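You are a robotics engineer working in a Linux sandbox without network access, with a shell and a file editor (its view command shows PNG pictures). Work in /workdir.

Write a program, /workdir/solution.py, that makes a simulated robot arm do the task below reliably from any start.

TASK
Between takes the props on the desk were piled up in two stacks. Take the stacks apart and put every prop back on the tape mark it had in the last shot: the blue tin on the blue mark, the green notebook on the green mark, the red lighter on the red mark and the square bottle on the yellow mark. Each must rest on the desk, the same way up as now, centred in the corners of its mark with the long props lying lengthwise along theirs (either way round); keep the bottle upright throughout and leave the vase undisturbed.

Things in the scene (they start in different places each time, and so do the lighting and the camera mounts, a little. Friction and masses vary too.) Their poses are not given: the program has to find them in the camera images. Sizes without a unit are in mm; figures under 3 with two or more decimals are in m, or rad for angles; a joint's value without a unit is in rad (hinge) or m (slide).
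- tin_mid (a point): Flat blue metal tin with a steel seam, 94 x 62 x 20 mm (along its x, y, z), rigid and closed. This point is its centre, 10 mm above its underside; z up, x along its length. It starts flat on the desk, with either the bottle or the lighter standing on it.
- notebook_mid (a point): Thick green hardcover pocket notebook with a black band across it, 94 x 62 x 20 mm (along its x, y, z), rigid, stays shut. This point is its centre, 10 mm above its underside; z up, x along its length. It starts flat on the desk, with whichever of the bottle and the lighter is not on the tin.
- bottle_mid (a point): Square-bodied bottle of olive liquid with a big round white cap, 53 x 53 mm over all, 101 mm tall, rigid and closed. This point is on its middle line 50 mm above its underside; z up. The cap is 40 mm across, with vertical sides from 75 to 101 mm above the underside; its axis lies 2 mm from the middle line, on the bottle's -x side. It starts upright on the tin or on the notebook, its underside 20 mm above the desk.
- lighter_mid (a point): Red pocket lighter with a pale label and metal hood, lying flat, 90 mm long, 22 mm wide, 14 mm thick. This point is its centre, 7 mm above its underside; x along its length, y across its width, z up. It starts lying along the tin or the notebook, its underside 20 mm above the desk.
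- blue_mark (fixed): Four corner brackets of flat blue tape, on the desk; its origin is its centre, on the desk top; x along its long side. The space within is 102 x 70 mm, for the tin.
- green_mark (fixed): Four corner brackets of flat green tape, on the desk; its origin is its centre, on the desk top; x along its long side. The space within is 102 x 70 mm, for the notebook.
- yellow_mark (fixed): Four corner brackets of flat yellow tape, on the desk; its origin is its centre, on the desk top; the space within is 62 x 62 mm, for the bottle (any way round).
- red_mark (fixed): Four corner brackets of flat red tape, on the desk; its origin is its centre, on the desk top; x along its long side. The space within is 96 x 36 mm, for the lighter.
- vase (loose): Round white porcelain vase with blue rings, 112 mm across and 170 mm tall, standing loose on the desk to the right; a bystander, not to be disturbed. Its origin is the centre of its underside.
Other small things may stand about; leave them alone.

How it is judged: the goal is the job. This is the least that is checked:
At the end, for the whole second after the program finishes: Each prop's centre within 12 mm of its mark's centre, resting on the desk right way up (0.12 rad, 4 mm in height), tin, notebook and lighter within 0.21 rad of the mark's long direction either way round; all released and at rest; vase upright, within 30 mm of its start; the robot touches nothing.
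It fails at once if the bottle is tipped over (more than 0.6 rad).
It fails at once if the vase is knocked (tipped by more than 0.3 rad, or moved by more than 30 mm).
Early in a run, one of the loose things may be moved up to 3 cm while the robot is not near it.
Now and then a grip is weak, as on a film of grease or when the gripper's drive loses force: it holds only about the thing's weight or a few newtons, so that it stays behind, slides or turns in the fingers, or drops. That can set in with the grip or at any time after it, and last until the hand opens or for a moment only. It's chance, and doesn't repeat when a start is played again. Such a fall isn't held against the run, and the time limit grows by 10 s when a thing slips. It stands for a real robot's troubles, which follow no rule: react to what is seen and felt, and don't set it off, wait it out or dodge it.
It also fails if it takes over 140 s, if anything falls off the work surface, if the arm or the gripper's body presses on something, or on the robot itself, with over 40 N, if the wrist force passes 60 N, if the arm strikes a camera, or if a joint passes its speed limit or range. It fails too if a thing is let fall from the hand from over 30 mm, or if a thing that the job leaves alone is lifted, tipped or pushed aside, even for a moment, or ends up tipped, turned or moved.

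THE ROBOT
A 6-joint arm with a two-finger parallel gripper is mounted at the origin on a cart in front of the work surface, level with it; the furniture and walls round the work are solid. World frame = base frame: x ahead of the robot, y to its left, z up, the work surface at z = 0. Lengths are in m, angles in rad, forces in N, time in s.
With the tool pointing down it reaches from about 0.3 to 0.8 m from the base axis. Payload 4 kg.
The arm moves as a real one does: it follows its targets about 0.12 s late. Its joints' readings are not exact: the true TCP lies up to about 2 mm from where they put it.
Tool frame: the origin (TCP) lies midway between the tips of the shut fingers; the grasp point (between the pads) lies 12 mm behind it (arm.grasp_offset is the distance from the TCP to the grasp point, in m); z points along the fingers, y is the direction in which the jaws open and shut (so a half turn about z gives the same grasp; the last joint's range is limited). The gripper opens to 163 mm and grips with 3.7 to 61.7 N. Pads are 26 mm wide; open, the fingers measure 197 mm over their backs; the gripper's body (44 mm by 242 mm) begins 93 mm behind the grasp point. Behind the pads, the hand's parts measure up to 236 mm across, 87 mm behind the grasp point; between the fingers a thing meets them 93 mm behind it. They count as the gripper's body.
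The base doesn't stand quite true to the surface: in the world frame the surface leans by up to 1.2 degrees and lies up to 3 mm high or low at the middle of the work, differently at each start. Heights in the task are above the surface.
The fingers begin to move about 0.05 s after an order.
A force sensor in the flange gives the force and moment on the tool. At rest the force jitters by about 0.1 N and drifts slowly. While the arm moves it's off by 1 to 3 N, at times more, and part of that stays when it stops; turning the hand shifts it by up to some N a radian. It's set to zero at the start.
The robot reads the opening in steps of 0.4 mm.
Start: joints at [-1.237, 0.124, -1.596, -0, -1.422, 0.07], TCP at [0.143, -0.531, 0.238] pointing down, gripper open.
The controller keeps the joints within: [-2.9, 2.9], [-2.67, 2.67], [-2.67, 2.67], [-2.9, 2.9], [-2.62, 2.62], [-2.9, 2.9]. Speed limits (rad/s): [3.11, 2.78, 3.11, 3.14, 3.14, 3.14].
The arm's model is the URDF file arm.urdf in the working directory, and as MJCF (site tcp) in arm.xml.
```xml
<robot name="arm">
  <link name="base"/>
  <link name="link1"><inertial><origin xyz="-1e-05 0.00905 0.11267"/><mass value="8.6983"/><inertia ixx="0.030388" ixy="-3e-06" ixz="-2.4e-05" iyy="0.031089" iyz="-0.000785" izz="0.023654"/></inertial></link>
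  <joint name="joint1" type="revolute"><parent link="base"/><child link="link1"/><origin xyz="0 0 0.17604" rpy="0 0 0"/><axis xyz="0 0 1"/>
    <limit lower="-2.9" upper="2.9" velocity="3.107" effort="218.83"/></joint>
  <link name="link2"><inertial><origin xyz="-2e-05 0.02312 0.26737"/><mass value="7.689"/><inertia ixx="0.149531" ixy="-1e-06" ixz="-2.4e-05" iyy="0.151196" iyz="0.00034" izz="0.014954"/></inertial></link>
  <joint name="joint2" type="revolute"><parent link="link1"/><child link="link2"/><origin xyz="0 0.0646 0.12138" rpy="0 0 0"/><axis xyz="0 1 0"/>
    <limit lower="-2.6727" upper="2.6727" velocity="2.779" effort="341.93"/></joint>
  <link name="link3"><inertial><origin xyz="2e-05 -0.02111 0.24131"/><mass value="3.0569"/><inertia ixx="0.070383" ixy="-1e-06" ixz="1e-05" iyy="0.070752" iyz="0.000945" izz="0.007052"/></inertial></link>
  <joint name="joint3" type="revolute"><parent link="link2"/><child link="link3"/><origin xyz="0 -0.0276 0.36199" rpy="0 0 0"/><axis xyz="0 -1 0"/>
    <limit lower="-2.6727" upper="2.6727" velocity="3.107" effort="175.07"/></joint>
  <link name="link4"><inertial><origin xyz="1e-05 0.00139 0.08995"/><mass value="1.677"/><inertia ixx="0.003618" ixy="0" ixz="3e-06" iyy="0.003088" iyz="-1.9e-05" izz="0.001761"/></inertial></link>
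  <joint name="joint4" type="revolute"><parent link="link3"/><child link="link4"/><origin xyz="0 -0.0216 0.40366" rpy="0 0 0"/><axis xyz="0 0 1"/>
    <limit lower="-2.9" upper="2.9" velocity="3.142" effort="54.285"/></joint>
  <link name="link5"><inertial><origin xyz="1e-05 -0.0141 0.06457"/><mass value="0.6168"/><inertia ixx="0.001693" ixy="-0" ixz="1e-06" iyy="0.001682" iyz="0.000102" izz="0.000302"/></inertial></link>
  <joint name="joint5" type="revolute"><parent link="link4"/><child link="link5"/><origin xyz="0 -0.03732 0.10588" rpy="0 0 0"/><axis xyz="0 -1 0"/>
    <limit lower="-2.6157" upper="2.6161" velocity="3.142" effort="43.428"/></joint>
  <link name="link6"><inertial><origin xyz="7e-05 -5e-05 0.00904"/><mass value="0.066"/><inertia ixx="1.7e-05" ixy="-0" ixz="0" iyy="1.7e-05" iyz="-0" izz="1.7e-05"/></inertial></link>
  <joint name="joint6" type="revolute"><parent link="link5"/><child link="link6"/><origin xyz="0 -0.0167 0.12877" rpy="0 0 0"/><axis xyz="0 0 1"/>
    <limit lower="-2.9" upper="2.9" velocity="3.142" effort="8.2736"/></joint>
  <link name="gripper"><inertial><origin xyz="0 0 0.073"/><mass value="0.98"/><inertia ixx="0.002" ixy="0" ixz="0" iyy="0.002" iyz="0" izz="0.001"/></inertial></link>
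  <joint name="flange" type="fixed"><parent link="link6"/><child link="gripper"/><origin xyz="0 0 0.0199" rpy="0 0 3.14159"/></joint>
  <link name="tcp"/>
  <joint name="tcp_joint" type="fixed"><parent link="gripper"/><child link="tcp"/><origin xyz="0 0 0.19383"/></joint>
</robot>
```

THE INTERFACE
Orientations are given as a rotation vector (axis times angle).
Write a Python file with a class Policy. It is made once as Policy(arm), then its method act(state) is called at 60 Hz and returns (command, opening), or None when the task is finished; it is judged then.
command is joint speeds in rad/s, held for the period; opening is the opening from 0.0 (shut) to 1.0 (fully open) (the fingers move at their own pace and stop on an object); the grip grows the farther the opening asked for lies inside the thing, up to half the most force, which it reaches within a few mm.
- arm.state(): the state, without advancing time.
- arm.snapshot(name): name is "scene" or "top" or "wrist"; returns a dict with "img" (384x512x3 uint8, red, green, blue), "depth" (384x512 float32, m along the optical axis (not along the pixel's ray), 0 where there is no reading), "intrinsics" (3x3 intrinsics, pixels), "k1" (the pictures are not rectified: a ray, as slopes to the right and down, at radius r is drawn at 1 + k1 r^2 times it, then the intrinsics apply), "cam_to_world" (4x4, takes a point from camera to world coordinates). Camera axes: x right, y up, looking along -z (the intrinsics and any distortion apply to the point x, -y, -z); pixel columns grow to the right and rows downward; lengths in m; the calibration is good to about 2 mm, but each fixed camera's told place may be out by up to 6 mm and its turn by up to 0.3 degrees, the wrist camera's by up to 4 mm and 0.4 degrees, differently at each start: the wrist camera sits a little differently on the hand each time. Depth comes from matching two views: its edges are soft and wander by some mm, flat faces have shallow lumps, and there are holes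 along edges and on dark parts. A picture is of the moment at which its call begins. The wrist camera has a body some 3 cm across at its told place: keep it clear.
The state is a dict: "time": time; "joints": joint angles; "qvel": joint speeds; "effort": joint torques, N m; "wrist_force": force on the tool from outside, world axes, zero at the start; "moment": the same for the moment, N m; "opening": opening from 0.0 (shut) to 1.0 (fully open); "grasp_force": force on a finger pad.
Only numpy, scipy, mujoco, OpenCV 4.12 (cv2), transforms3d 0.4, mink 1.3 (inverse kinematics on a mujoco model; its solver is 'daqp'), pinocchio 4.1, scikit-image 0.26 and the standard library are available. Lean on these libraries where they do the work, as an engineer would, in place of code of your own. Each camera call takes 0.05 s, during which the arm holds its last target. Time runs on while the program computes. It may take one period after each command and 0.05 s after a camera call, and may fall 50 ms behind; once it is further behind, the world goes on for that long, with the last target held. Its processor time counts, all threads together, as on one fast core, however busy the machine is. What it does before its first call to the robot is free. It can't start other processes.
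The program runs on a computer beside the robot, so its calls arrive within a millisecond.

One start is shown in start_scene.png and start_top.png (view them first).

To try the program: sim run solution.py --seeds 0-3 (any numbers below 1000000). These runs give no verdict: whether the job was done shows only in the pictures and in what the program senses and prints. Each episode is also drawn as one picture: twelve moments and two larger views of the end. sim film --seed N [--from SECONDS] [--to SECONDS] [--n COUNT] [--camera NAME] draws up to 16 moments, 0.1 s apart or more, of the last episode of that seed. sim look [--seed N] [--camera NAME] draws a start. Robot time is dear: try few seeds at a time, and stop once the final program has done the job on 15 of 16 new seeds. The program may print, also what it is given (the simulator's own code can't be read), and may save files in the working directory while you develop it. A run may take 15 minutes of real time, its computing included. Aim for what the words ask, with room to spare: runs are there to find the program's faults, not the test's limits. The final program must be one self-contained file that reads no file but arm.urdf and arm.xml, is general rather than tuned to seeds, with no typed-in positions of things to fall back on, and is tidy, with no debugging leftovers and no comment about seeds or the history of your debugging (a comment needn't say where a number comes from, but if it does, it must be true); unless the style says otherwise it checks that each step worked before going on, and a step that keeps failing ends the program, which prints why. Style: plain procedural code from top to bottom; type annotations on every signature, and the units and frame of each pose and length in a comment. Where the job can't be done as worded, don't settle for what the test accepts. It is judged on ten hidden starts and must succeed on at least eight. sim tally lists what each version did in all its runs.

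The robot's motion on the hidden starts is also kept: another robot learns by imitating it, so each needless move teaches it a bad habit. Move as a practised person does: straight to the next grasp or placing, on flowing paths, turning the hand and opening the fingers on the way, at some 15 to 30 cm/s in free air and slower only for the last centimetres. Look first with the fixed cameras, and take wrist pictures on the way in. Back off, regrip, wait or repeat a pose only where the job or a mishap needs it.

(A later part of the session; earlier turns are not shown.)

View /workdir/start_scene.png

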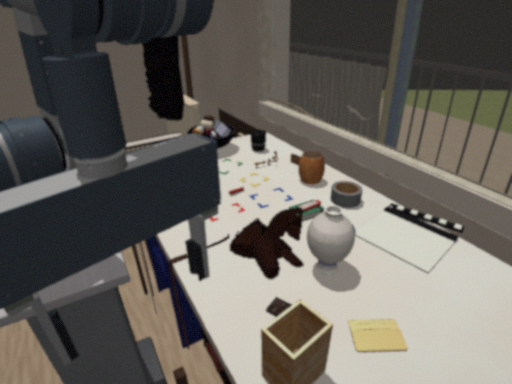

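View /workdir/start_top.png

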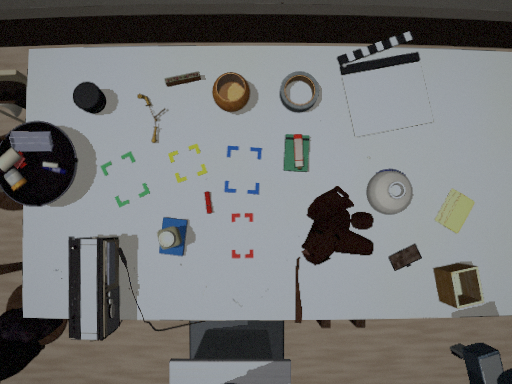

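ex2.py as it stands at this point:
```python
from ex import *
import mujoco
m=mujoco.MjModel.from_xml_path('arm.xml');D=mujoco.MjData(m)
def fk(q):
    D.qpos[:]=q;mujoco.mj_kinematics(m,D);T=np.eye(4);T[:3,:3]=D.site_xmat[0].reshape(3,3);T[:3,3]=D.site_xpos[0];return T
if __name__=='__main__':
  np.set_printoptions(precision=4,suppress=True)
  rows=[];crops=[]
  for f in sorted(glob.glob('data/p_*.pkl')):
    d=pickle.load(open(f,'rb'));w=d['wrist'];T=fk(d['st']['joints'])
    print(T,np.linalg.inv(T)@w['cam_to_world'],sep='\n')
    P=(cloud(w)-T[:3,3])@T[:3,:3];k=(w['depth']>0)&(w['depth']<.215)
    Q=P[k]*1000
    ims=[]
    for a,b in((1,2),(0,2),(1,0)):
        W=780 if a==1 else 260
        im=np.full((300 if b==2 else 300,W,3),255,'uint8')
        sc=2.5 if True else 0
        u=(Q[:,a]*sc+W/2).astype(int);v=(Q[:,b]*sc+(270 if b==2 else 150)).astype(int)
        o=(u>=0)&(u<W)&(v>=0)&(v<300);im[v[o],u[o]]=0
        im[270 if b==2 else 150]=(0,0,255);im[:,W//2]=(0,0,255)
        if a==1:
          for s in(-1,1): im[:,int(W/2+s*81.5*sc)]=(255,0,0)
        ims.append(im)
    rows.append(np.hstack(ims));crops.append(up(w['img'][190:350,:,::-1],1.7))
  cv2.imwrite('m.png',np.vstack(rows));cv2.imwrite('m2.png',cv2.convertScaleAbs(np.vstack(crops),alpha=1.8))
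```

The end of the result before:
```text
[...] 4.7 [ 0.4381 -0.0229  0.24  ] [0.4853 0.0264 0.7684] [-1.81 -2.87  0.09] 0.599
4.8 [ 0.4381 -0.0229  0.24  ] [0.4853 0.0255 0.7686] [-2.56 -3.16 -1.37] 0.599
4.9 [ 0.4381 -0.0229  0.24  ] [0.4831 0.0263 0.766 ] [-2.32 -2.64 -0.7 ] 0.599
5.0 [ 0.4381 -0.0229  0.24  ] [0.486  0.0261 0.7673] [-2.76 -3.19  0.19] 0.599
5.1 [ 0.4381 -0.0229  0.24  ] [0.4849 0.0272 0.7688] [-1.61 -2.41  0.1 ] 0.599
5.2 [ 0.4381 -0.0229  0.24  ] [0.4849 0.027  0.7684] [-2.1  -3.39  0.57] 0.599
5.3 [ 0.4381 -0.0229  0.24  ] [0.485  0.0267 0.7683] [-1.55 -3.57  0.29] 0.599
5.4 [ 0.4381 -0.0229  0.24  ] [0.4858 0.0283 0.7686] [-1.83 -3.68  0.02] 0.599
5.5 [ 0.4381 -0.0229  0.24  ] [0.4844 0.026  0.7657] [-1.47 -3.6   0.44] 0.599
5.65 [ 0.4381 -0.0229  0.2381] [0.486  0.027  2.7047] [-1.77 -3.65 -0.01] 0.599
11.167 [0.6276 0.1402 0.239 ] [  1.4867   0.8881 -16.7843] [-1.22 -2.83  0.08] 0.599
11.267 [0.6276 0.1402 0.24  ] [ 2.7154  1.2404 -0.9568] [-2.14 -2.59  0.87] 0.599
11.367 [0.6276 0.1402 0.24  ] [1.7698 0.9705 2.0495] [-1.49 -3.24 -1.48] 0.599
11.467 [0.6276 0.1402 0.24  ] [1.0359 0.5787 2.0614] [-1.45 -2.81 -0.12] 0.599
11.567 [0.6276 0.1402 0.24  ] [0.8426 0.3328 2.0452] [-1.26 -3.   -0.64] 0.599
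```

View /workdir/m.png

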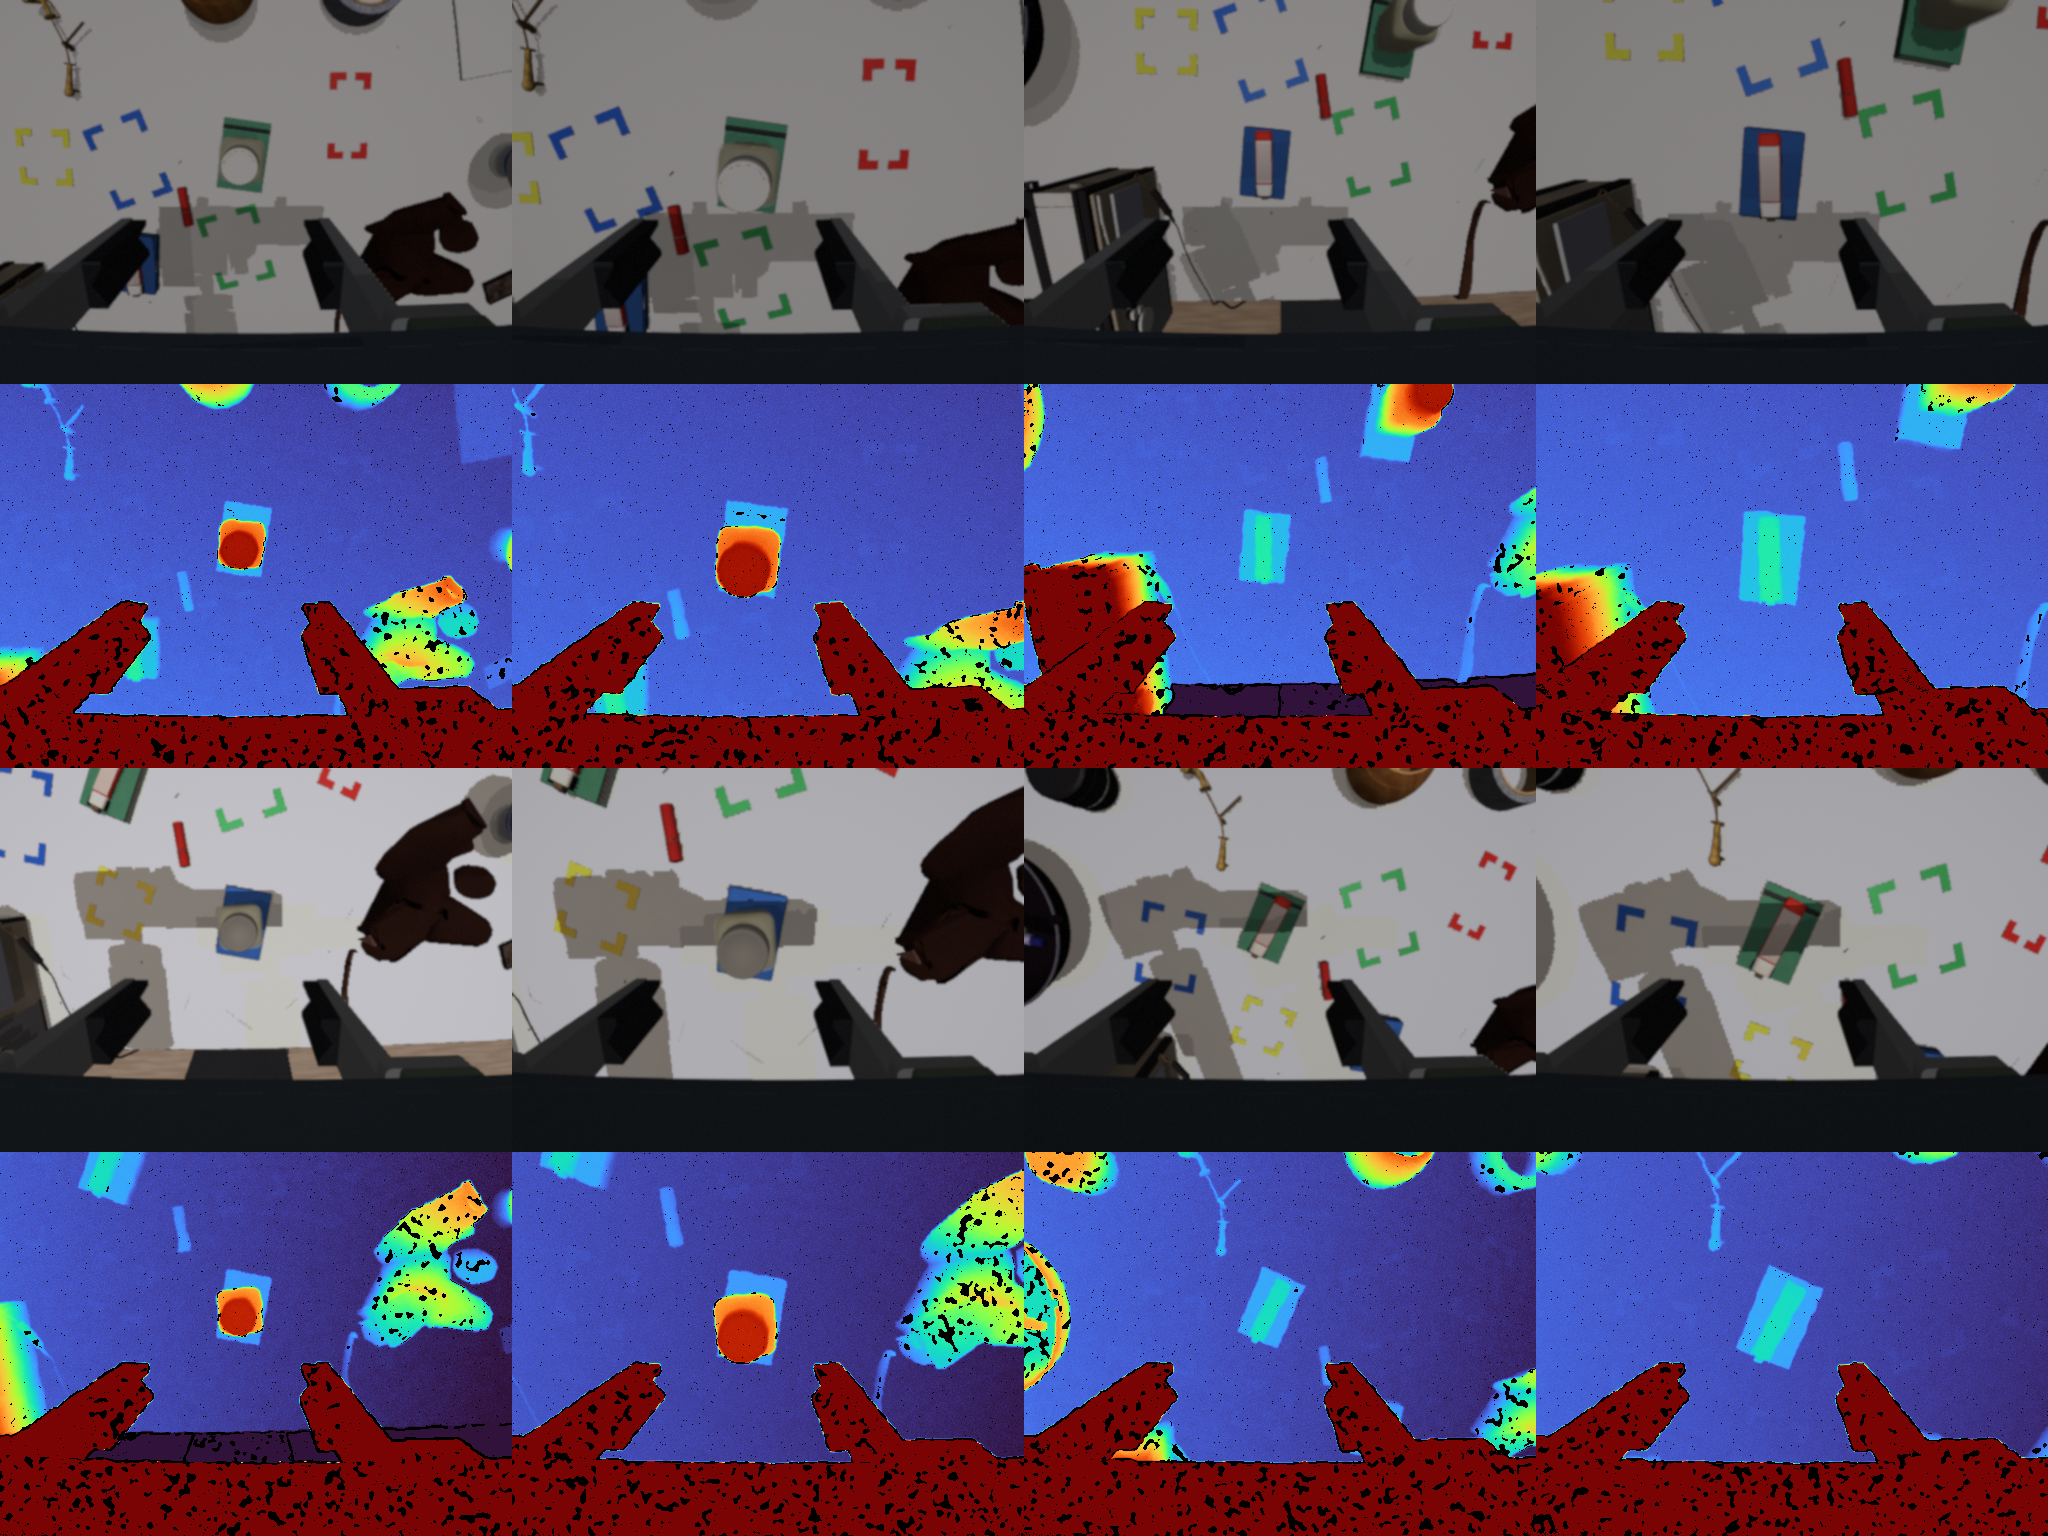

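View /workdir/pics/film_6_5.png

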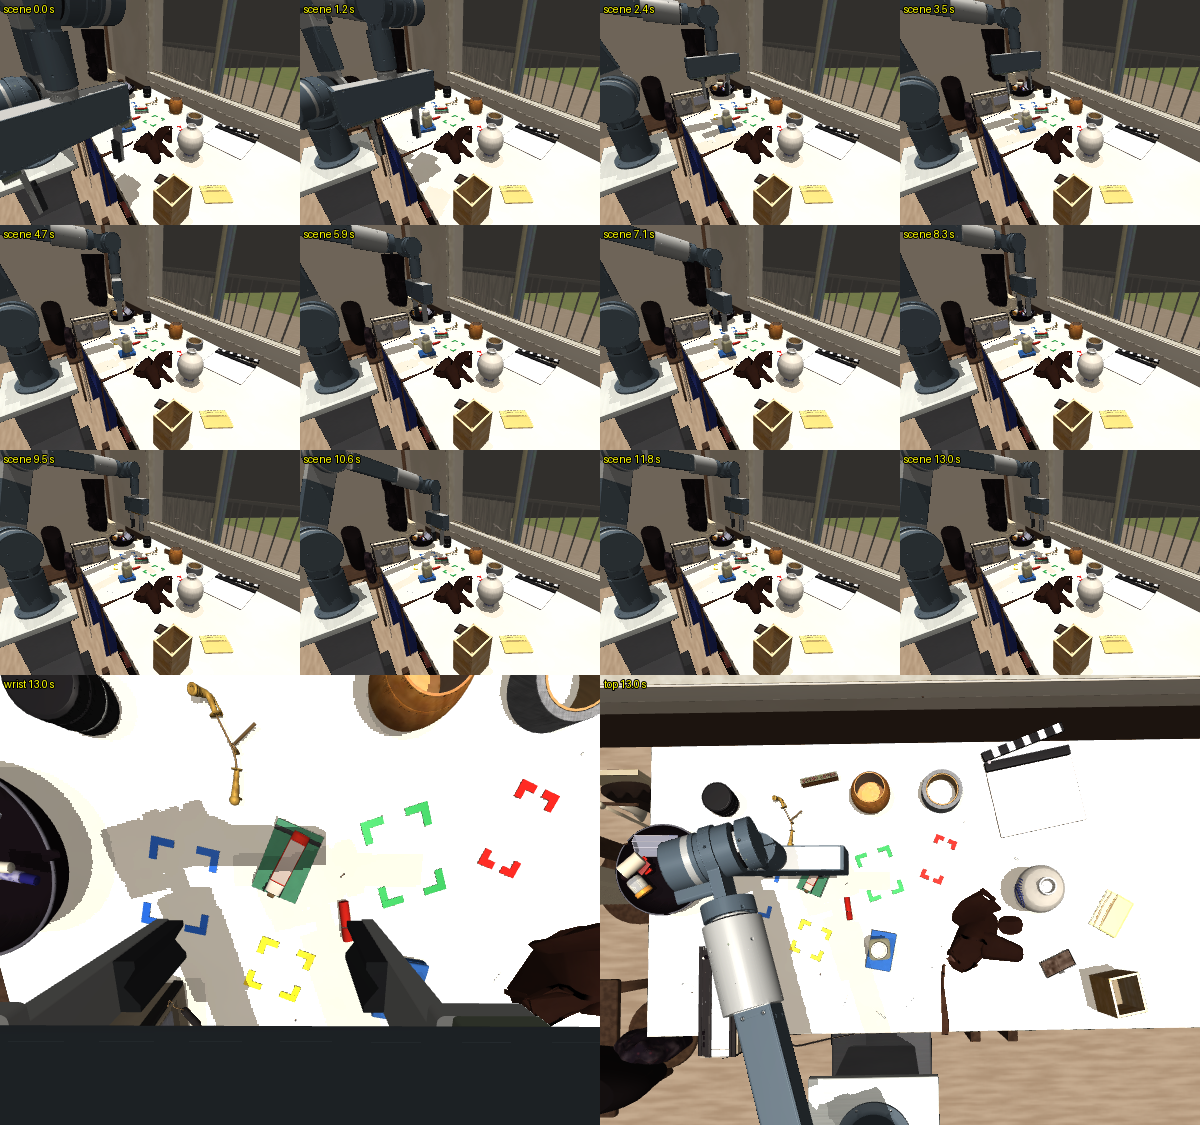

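```bash
cd /workdir; cat > ex5.py <<'E'
from ex2 import *
np.set_printoptions(precision=4,suppress=True,linewidth=150)
def plane(P,ok):
    Q=P[ok&(abs(P[...,2])<.03)][::7];A=np.c_[Q[:,:2],np.ones(len(Q))];k=np.ones(len(Q),bool)
    for t in(.008,.004,.003,.002,.002):
        c=np.linalg.lstsq(A[k],Q[k,2],rcond=None)[0];k=abs(A@c-Q[:,2])<t*(2 if len(Q)<0 else 1)
    return c,(A@c-Q[:,2])[k].std()
rows=[]
for f in sorted(glob.glob('data/h_*.pkl')):
    pics,log=pickle.load(open(f,'rb'))
    for p in pics:
        P=cloud(p);c,sd=plane(P,p['depth']>0) if p['st']['time']!=.05 else (np.zeros(3),0);print(p['name'],round(p['st']['time'],2),c[:2],round(c@[.6,.05,1]*1000,2),round(sd*1000,2))
    W=[p for p in pics if p['name']=='wrist']
    for p in (W[5],W[8]):
        P=cloud(p);ok=p['depth']>0;c,_=plane(P,ok);P[...,2]-=P[...,:2]@c[:2]+c[2]
        t=fk(p['st']['joints'])[:3,3];k=ok&(abs(P[...,:2]-t[:2]).max(-1)<.065)&(P[...,2]<.135)
        Q=(P[k]-[t[0],t[1],0])*1000;col=p['img'][k][:,::-1]
        ims=[]
        for a,b,cc in((1,0,cm(Q[:,2:],0,125,Q[:,2:]>-99)[:,0]),(1,0,col),(0,2,col),(1,2,col)):
            im=np.full((420,420,3),255,'uint8')
            for g in range(0,420,30): im[g]=230;im[:,g]=230
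            for q,x in zip(Q,cc): cv2.circle(im,(int(210-3*q[a]),int((210 if b==0 else 390)-3*q[b])),1,x.tolist(),-1)
            ims.append(im)
        rows.append(np.hstack(ims))
cv2.imwrite('m.png',np.vstack(rows))
# ortho of marks
pics,log=pickle.load(open(sorted(glob.glob('data/h_*.pkl'))[0],'rb'));p=[p for p in pics if p['name']=='wrist'][5]
P=cloud(p);c,_=plane(P,p['depth']>0)
x,y=np.mgrid[.75:.55:-.00025*1.25,.33:-.22:-.00025*1.25];X=np.stack([x,y,x*c[0]+y*c[1]+c[2]],-1);T=p['cam_to_world'];C=(X-T[:3,3])@T[:3,:3]
a=C[...,0]/-C[...,2];b=C[...,1]/C[...,2];f=1+p['k1']*(a*a+b*b);K=p['intrinsics']
cv2.imwrite('m2.png',cv2.remap(p['img'][...,::-1],(a*f*K[0,0]+K[0,2]).astype('f'),(b*f*K[1,1]+K[1,2]).astype('f'),cv2.INTER_LINEAR))
E
python ex5.py
```

View /workdir/m.png

View /workdir/m2.png

```text
top 0.0 [-0.011   0.0002] 5.52 1.14
wrist 0.05 [0. 0.] 0.0 0
wrist 1.8 [-0.0109  0.0055] 5.35 0.79
wrist 4.0 [-0.0107  0.0059] 3.95 0.8
wrist 6.03 [-0.0155  0.0069] 4.11 0.8
wrist 6.37 [-0.0157  0.0068] 4.16 0.79
wrist 7.15 [-0.0158  0.007 ] 4.48 0.74
top 7.2 [-0.0112  0.0002] 5.46 1.14
wrist 9.77 [-0.0157  0.0072] 3.2 0.8
wrist 10.1 [-0.0157  0.0071] 3.26 0.79
wrist 10.88 [-0.0158  0.0071] 3.56 0.74
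top 10.93 [-0.0115  0.0006] 5.47 1.13
top 0.0 [-0.0003  0.0163] -0.66 1.13
wrist 0.05 [0. 0.] 0.0 0
wrist 1.55 [0.0009 0.0165] -0.34 0.79
wrist 3.5 [0.0004 0.0174] -0.4 0.8
wrist 5.53 [0.0008 0.0182] -0.34 0.8
wrist 5.87 [0.0006 0.0182] -0.32 0.8
wrist 6.65 [0.0006 0.0183] -0.36 0.74
top 6.7 [-0.0008  0.0168] -0.5 1.13
wrist 9.43 [0.0002 0.0184] -0.56 0.8
wrist 9.77 [0.0002 0.0183] -0.52 0.79
wrist 10.55 [0.0002 0.0184] -0.56 0.74
top 10.6 [-0.0003  0.0168] -0.49 1.13
```

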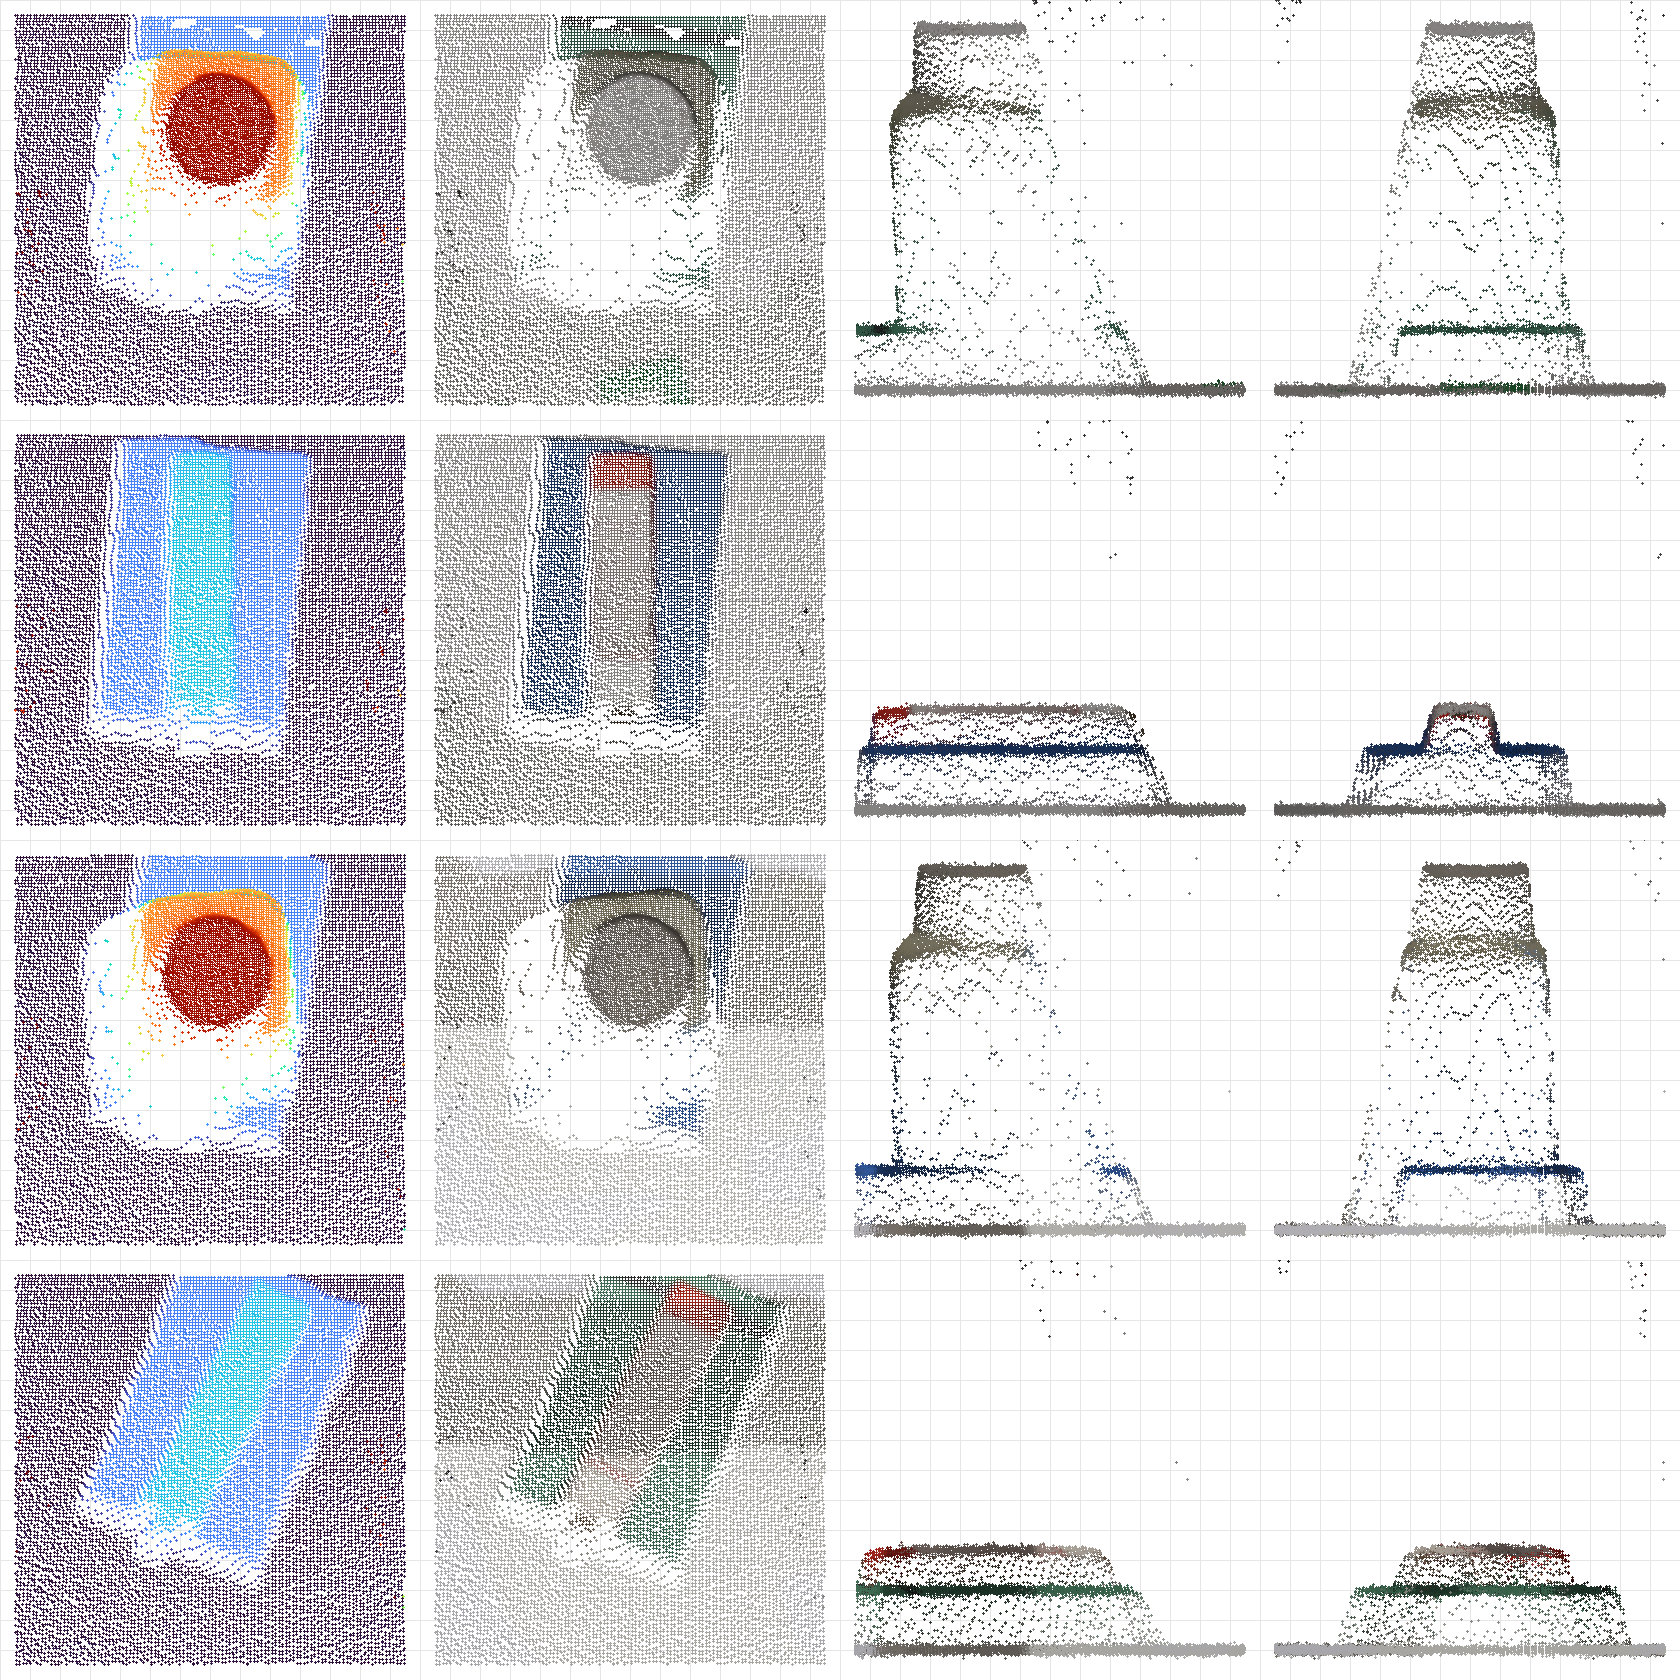

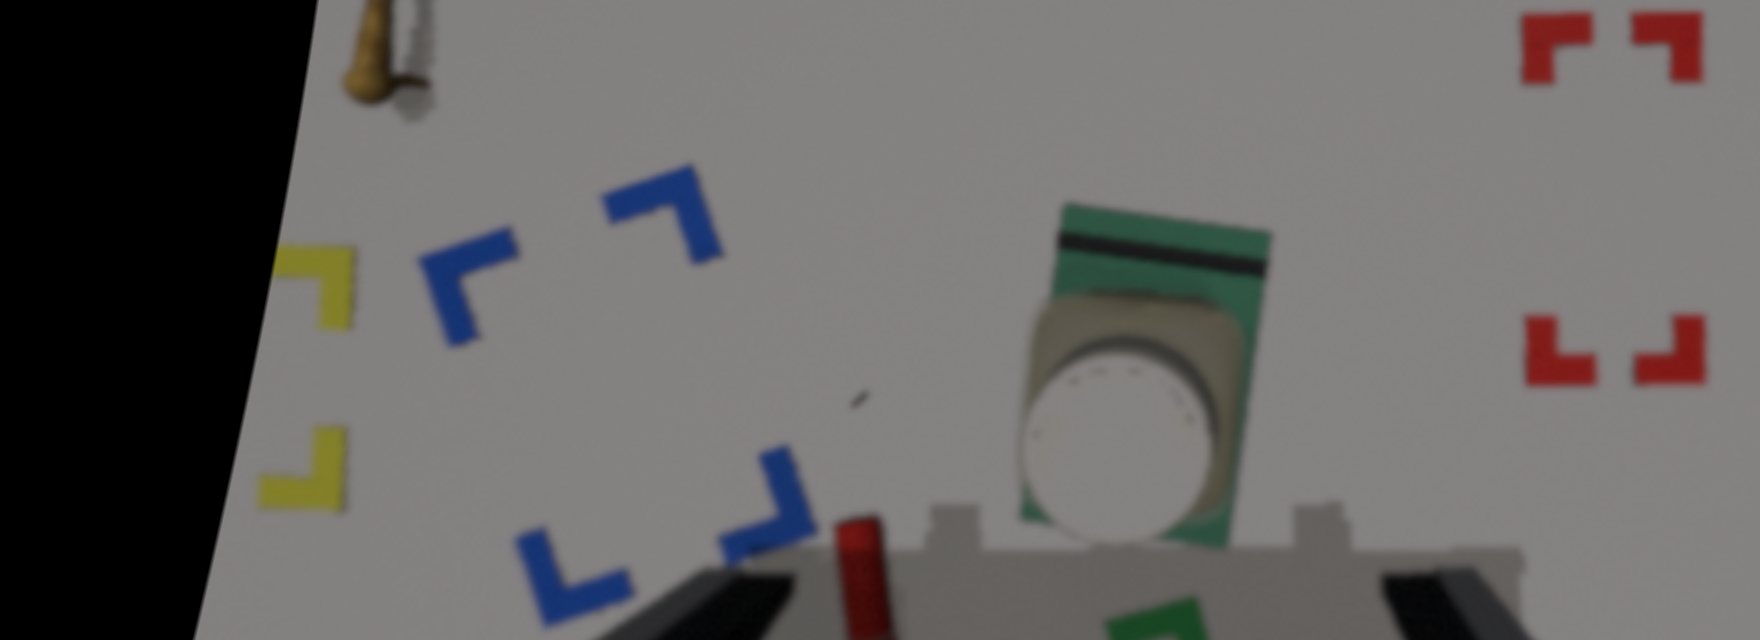

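```bash
cd /workdir; cat > ex6.py <<'E'
from ex2 import *
np.set_printoptions(precision=2,suppress=True,linewidth=170)
for f in sorted(glob.glob('data/h_*.pkl')):
    pics,log=pickle.load(open(f,'rb'))
    Q=np.array([l[1] for l in log]);M=np.array([l[0]['joints'] for l in log]);t=np.array([l[0]['time'] for l in log])
    still=[i for i in range(30,len(Q)) if abs(Q[i]-Q[i-24]).max()<1e-6 and (i==len(Q)-1 or abs(Q[i+1]-Q[i]).max()>0)]
    for i in still: print(round(t[i],2),fk(Q[i])[:3,3],(M[i]-Q[i])*1000,(fk(M[i])-fk(Q[i]))[:3,3]*1000)
    X=np.array([fk(q)[:3,3] for q in M]);C=np.array([fk(q)[:3,3] for q in Q])
    i=np.searchsorted(t,pics[2]['st']['time']);print('speed',np.linalg.norm(np.diff(X[i-4:i+16],axis=0),axis=1)/np.diff(t[i-4:i+16]))
    i=still[2];print((X[i:i+70:3,2]-.15)*1000,(C[i:i+70:3,2]-.15)*1000,sep='\n')
def cal(w,st):
    T=fk(st['joints']);P=(cloud(w)-T[:3,3])@T[:3,:3];Q=P[(w['depth']>0)&(w['depth']<.215)]*1000;x,y,z=Q.T;h=st['opening']*81.5
    up_=(z>-78)&(z<-64)&(abs(x)<7)&(abs(abs(y)-h-9)<8)
    yl,yr=np.median(y[up_&(y<0)]),np.median(y[up_&(y>0)]);y0=(yl+yr)/2
    body=np.median(x[(z<-110)&(abs(y)<40)&(z>-135)])
    a=abs(y-y0)-h;x0=body-22
    st_=(abs(z+57)<7)&(a>2)&(a<7)&(abs(abs(x-x0)-8)<3)
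    fr=(z>-50)&(z<-10)&(a>3)&(a<10)&(x-x0>8)&(x-x0<18)
    gr=(z>-50)&(z<-10)&(a>-3)&(a<9)&(abs(x-x0)<8)
    r=[]
    for s in(-1,1):
        k=gr&(y*s>0);best=min((np.median(abs(e-np.median(e))),c) for c in np.arange(-4,4,.1) for e in [a[k]+.6*abs(x[k]-x0-c)]);r.append(best[1]+x0)
    print('y0 %.2f half %.2f body %.2f front %.2f groove %.2f %.2f step %.2f %.2f'%(y0,(yr-yl)/2-h,body,np.median(x[fr]),*r,np.median(z[st_&(y<0)]),np.median(z[st_&(y>0)])),st_.sum())
for f in sorted(glob.glob('data/p_*.pkl')):
    d=pickle.load(open(f,'rb'));cal(d['wrist'],d['st'])
for f in sorted(glob.glob('data/h_*.pkl')):
    pics,log=pickle.load(open(f,'rb'));cal(pics[1],pics[1]['st']);cal(pics[4],pics[4]['st'])
rows=[]
for f in sorted(glob.glob('data/p_*.pkl')):
    d=pickle.load(open(f,'rb'));s=d['top'];P=cloud(s);ok=s['depth']>0
    Q=P[ok&(abs(P[...,2])<.03)][::7];A=np.c_[Q[:,:2],np.ones(len(Q))];k=np.ones(len(Q),bool)
    for t in(.008,.006,.005,.005): c=np.linalg.lstsq(A[k],Q[k,2],rcond=None)[0];k=abs(A@c-Q[:,2])<t
    h=(P[...,2]-P[...,:2]@c[:2]-c[2])*ok;h=cv2.medianBlur(h.astype('f'),5);sl=np.s_[100:292,80:336]
    rows.append(up(np.hstack([cm(h,-.005,.015,ok)[sl],cm((h>.005)*1.,0,1,ok)[sl],s['img'][sl][...,::-1]]),2))
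cv2.imwrite('m.png',np.vstack(rows))
E
python ex6.py
```

View /workdir/m.png

```text
3.98 [ 0.61 -0.03  0.24] [-0.19 -0.86 -0.17  0.05  0.05  0.04] [-0.01 -0.1   0.44]
6.02 [ 0.61 -0.03  0.24] [ 0.   -0.47  0.08  0.05  0.01  0.09] [0.06 0.02 0.33]
7.13 [ 0.61 -0.03  0.15] [-0.    0.87  0.53  0.05 -0.35  0.01] [ 0.01  0.02 -0.28]
8.25 [ 0.61 -0.03  0.24] [-0.   -1.45 -0.34  0.05  0.4   0.01] [0.08 0.02 0.71]
9.75 [0.46 0.13 0.24] [-0.46 -0.03  1.23  0.05 -0.33 -0.08] [ 0.43 -0.05  0.63]
10.87 [0.46 0.13 0.15] [-0.46  0.55 -1.51  0.05 -0.07 -0.02] [-0.76 -0.51 -0.99]
11.98 [0.46 0.13 0.24] [ 0.14 -1.21  1.09  0.05  0.45 -0.01] [0.61 0.32 1.12]
speed [0.37 0.37 0.37 0.37 0.36 0.29 0.26 0.24 0.24 0.25 0.26 0.28 0.29 0.31 0.33 0.34 0.35 0.36 0.36]
[-0.28  0.34  0.43  0.6   1.35  4.31 10.95 21.39 34.55 48.98 63.05 75.25 84.36 89.68 91.4  91.42 91.43 91.42 91.29 91.06 90.79 90.55 90.37 90.31]
[ 0.    0.46  3.19  9.32 18.89 31.2  45.   58.81 71.11 80.68 86.81 89.54 90.   90.   90.   90.   90.   90.   90.   90.   90.   90.   90.   90.  ]
3.48 [ 0.44 -0.02  0.24] [-0.37 -0.92  0.85  0.05 -0.02  0.05] [ 0.39 -0.13  0.83]
5.52 [ 0.44 -0.02  0.24] [-0.02 -0.47  1.12  0.05 -0.    0.1 ] [0.48 0.03 0.77]
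6.63 [ 0.44 -0.02  0.15] [-0.02  0.46  2.47  0.05 -0.06  0.02] [1.16 0.05 0.99]
7.75 [ 0.44 -0.02  0.24] [-0.02 -1.24 -0.66  0.05  0.46  0.02] [-0.04  0.01  0.21]
9.42 [0.63 0.14 0.24] [ 0.66 -1.22  0.48  0.05  0.14 -0.08] [0.2  0.51 1.03]
10.53 [0.63 0.14 0.15] [ 0.66 -0.03  0.88  0.05 -0.34 -0.02] [0.2  0.52 0.45]
11.65 [0.63 0.14 0.24] [ 0.01 -1.73  1.43  0.05  0.4  -0.01] [0.76 0.24 1.83]
speed [0.36 0.36 0.37 0.37 0.36 0.29 0.26 0.24 0.24 0.25 0.26 0.28 0.3  0.31 0.33 0.34 0.35 0.36 0.36]
[ 0.99  1.32  1.35  1.49  2.1   4.66 11.   21.17 34.15 48.45 62.4  74.44 83.42 88.74 90.65 90.75 90.76 90.73 90.61 90.44 90.27 90.11 90.   89.92]
[ 0.    0.46  3.19  9.32 18.89 31.2  45.   58.81 71.11 80.68 86.81 89.54 90.   90.   90.   90.   90.   90.   90.   90.   90.   90.   90.   90.  ]
y0 0.47 half 8.99 body 19.77 front 10.21 groove -1.83 -2.03 step -55.51 -55.83 465
y0 -2.55 half 9.21 body 20.98 front 11.25 groove -1.42 -1.12 step -56.62 -56.32 523
y0 0.42 half 8.68 body 23.11 front 13.36 groove 1.11 1.11 step -58.65 -57.98 494
y0 1.55 half 9.08 body 20.50 front 10.80 groove -1.80 -1.20 step -57.84 -56.94 421
y0 1.37 half 9.25 body 22.40 front 12.51 groove 0.20 0.30 step -58.94 -58.64 517
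y0 1.37 half 9.10 body 22.41 front 12.52 groove 0.31 -0.69 step -58.97 -58.72 503
y0 1.04 half 8.84 body 25.54 front 16.04 groove 3.84 3.54 step -54.71 -54.68 429
y0 1.13 half 8.84 body 25.55 front 15.96 groove 3.75 2.85 step -54.70 -54.77 409
```

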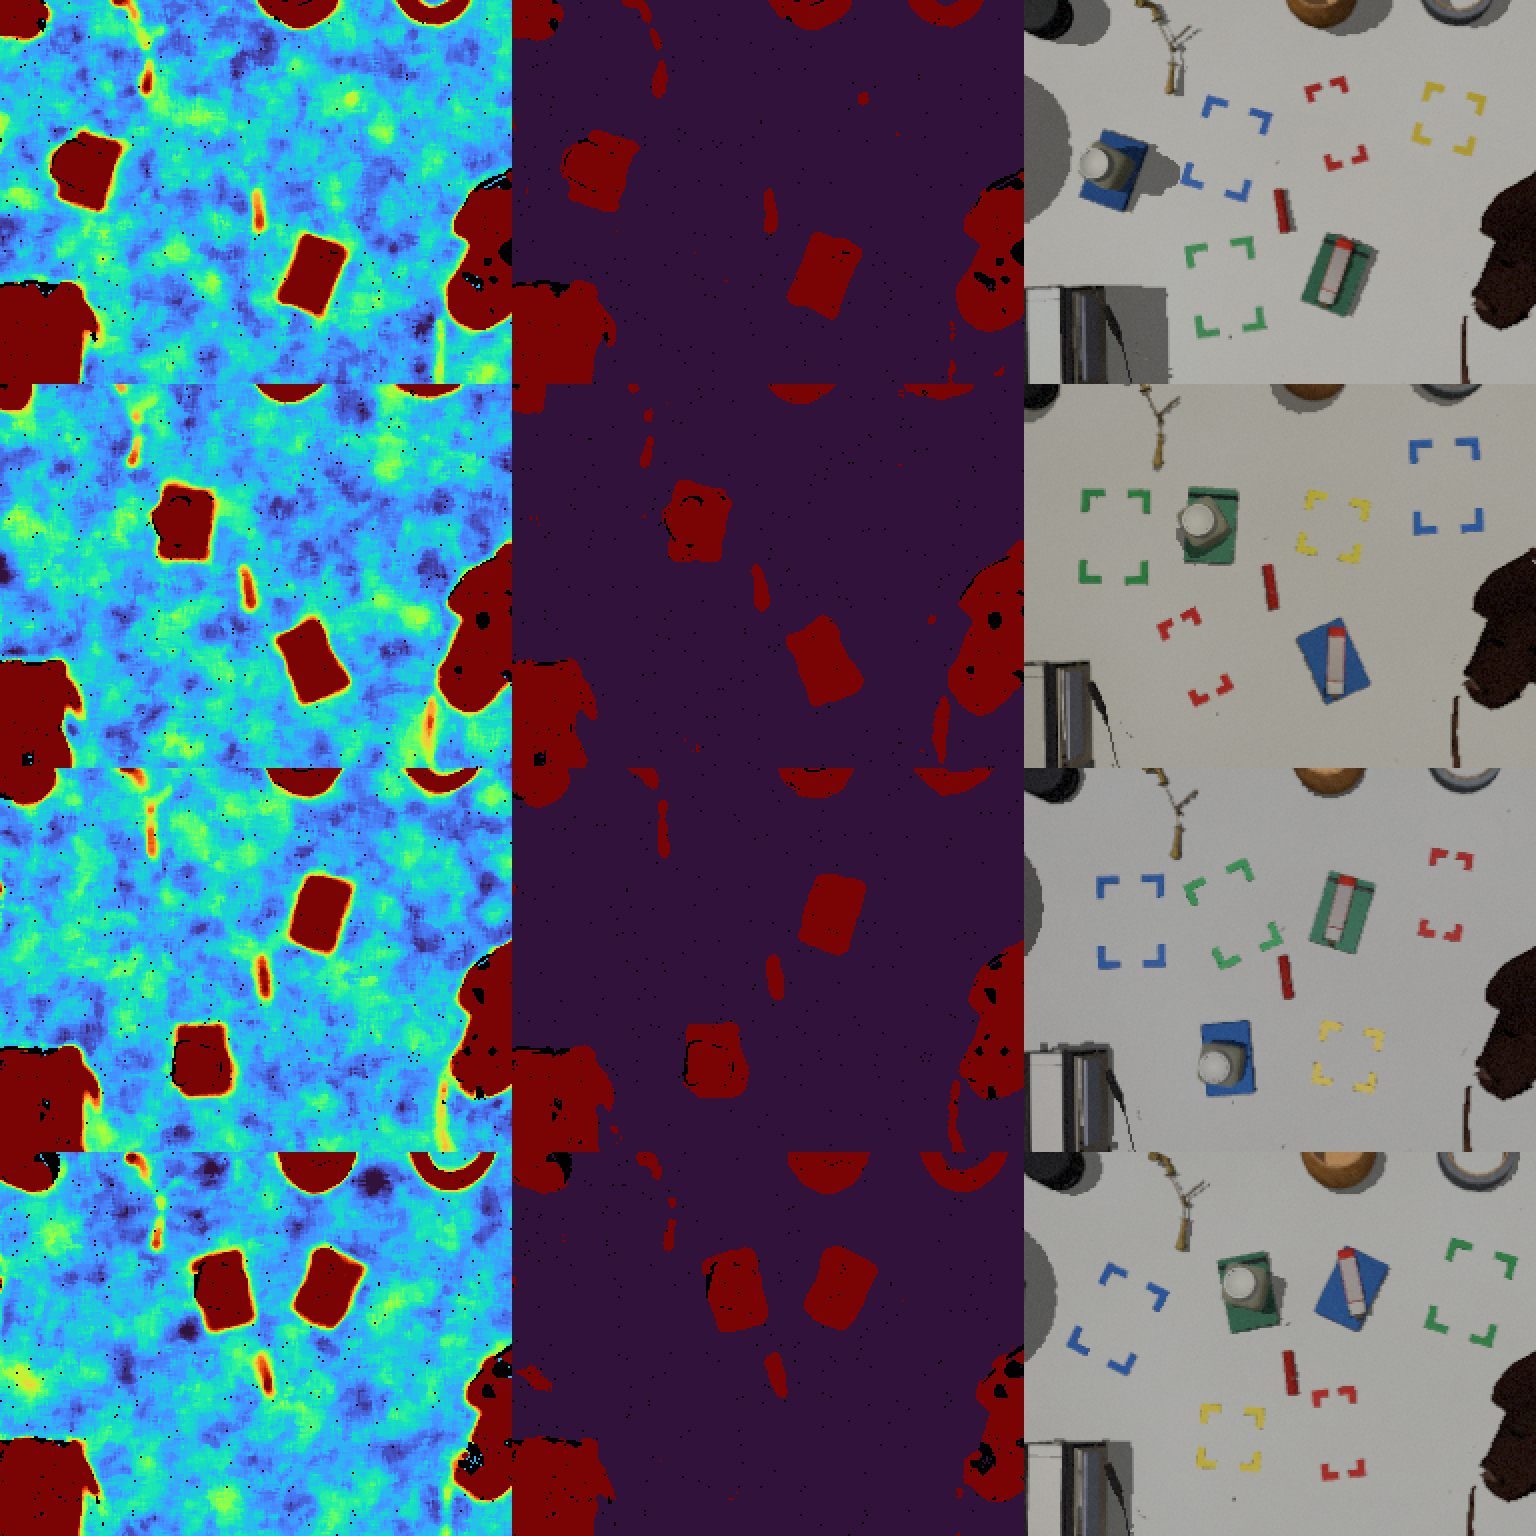

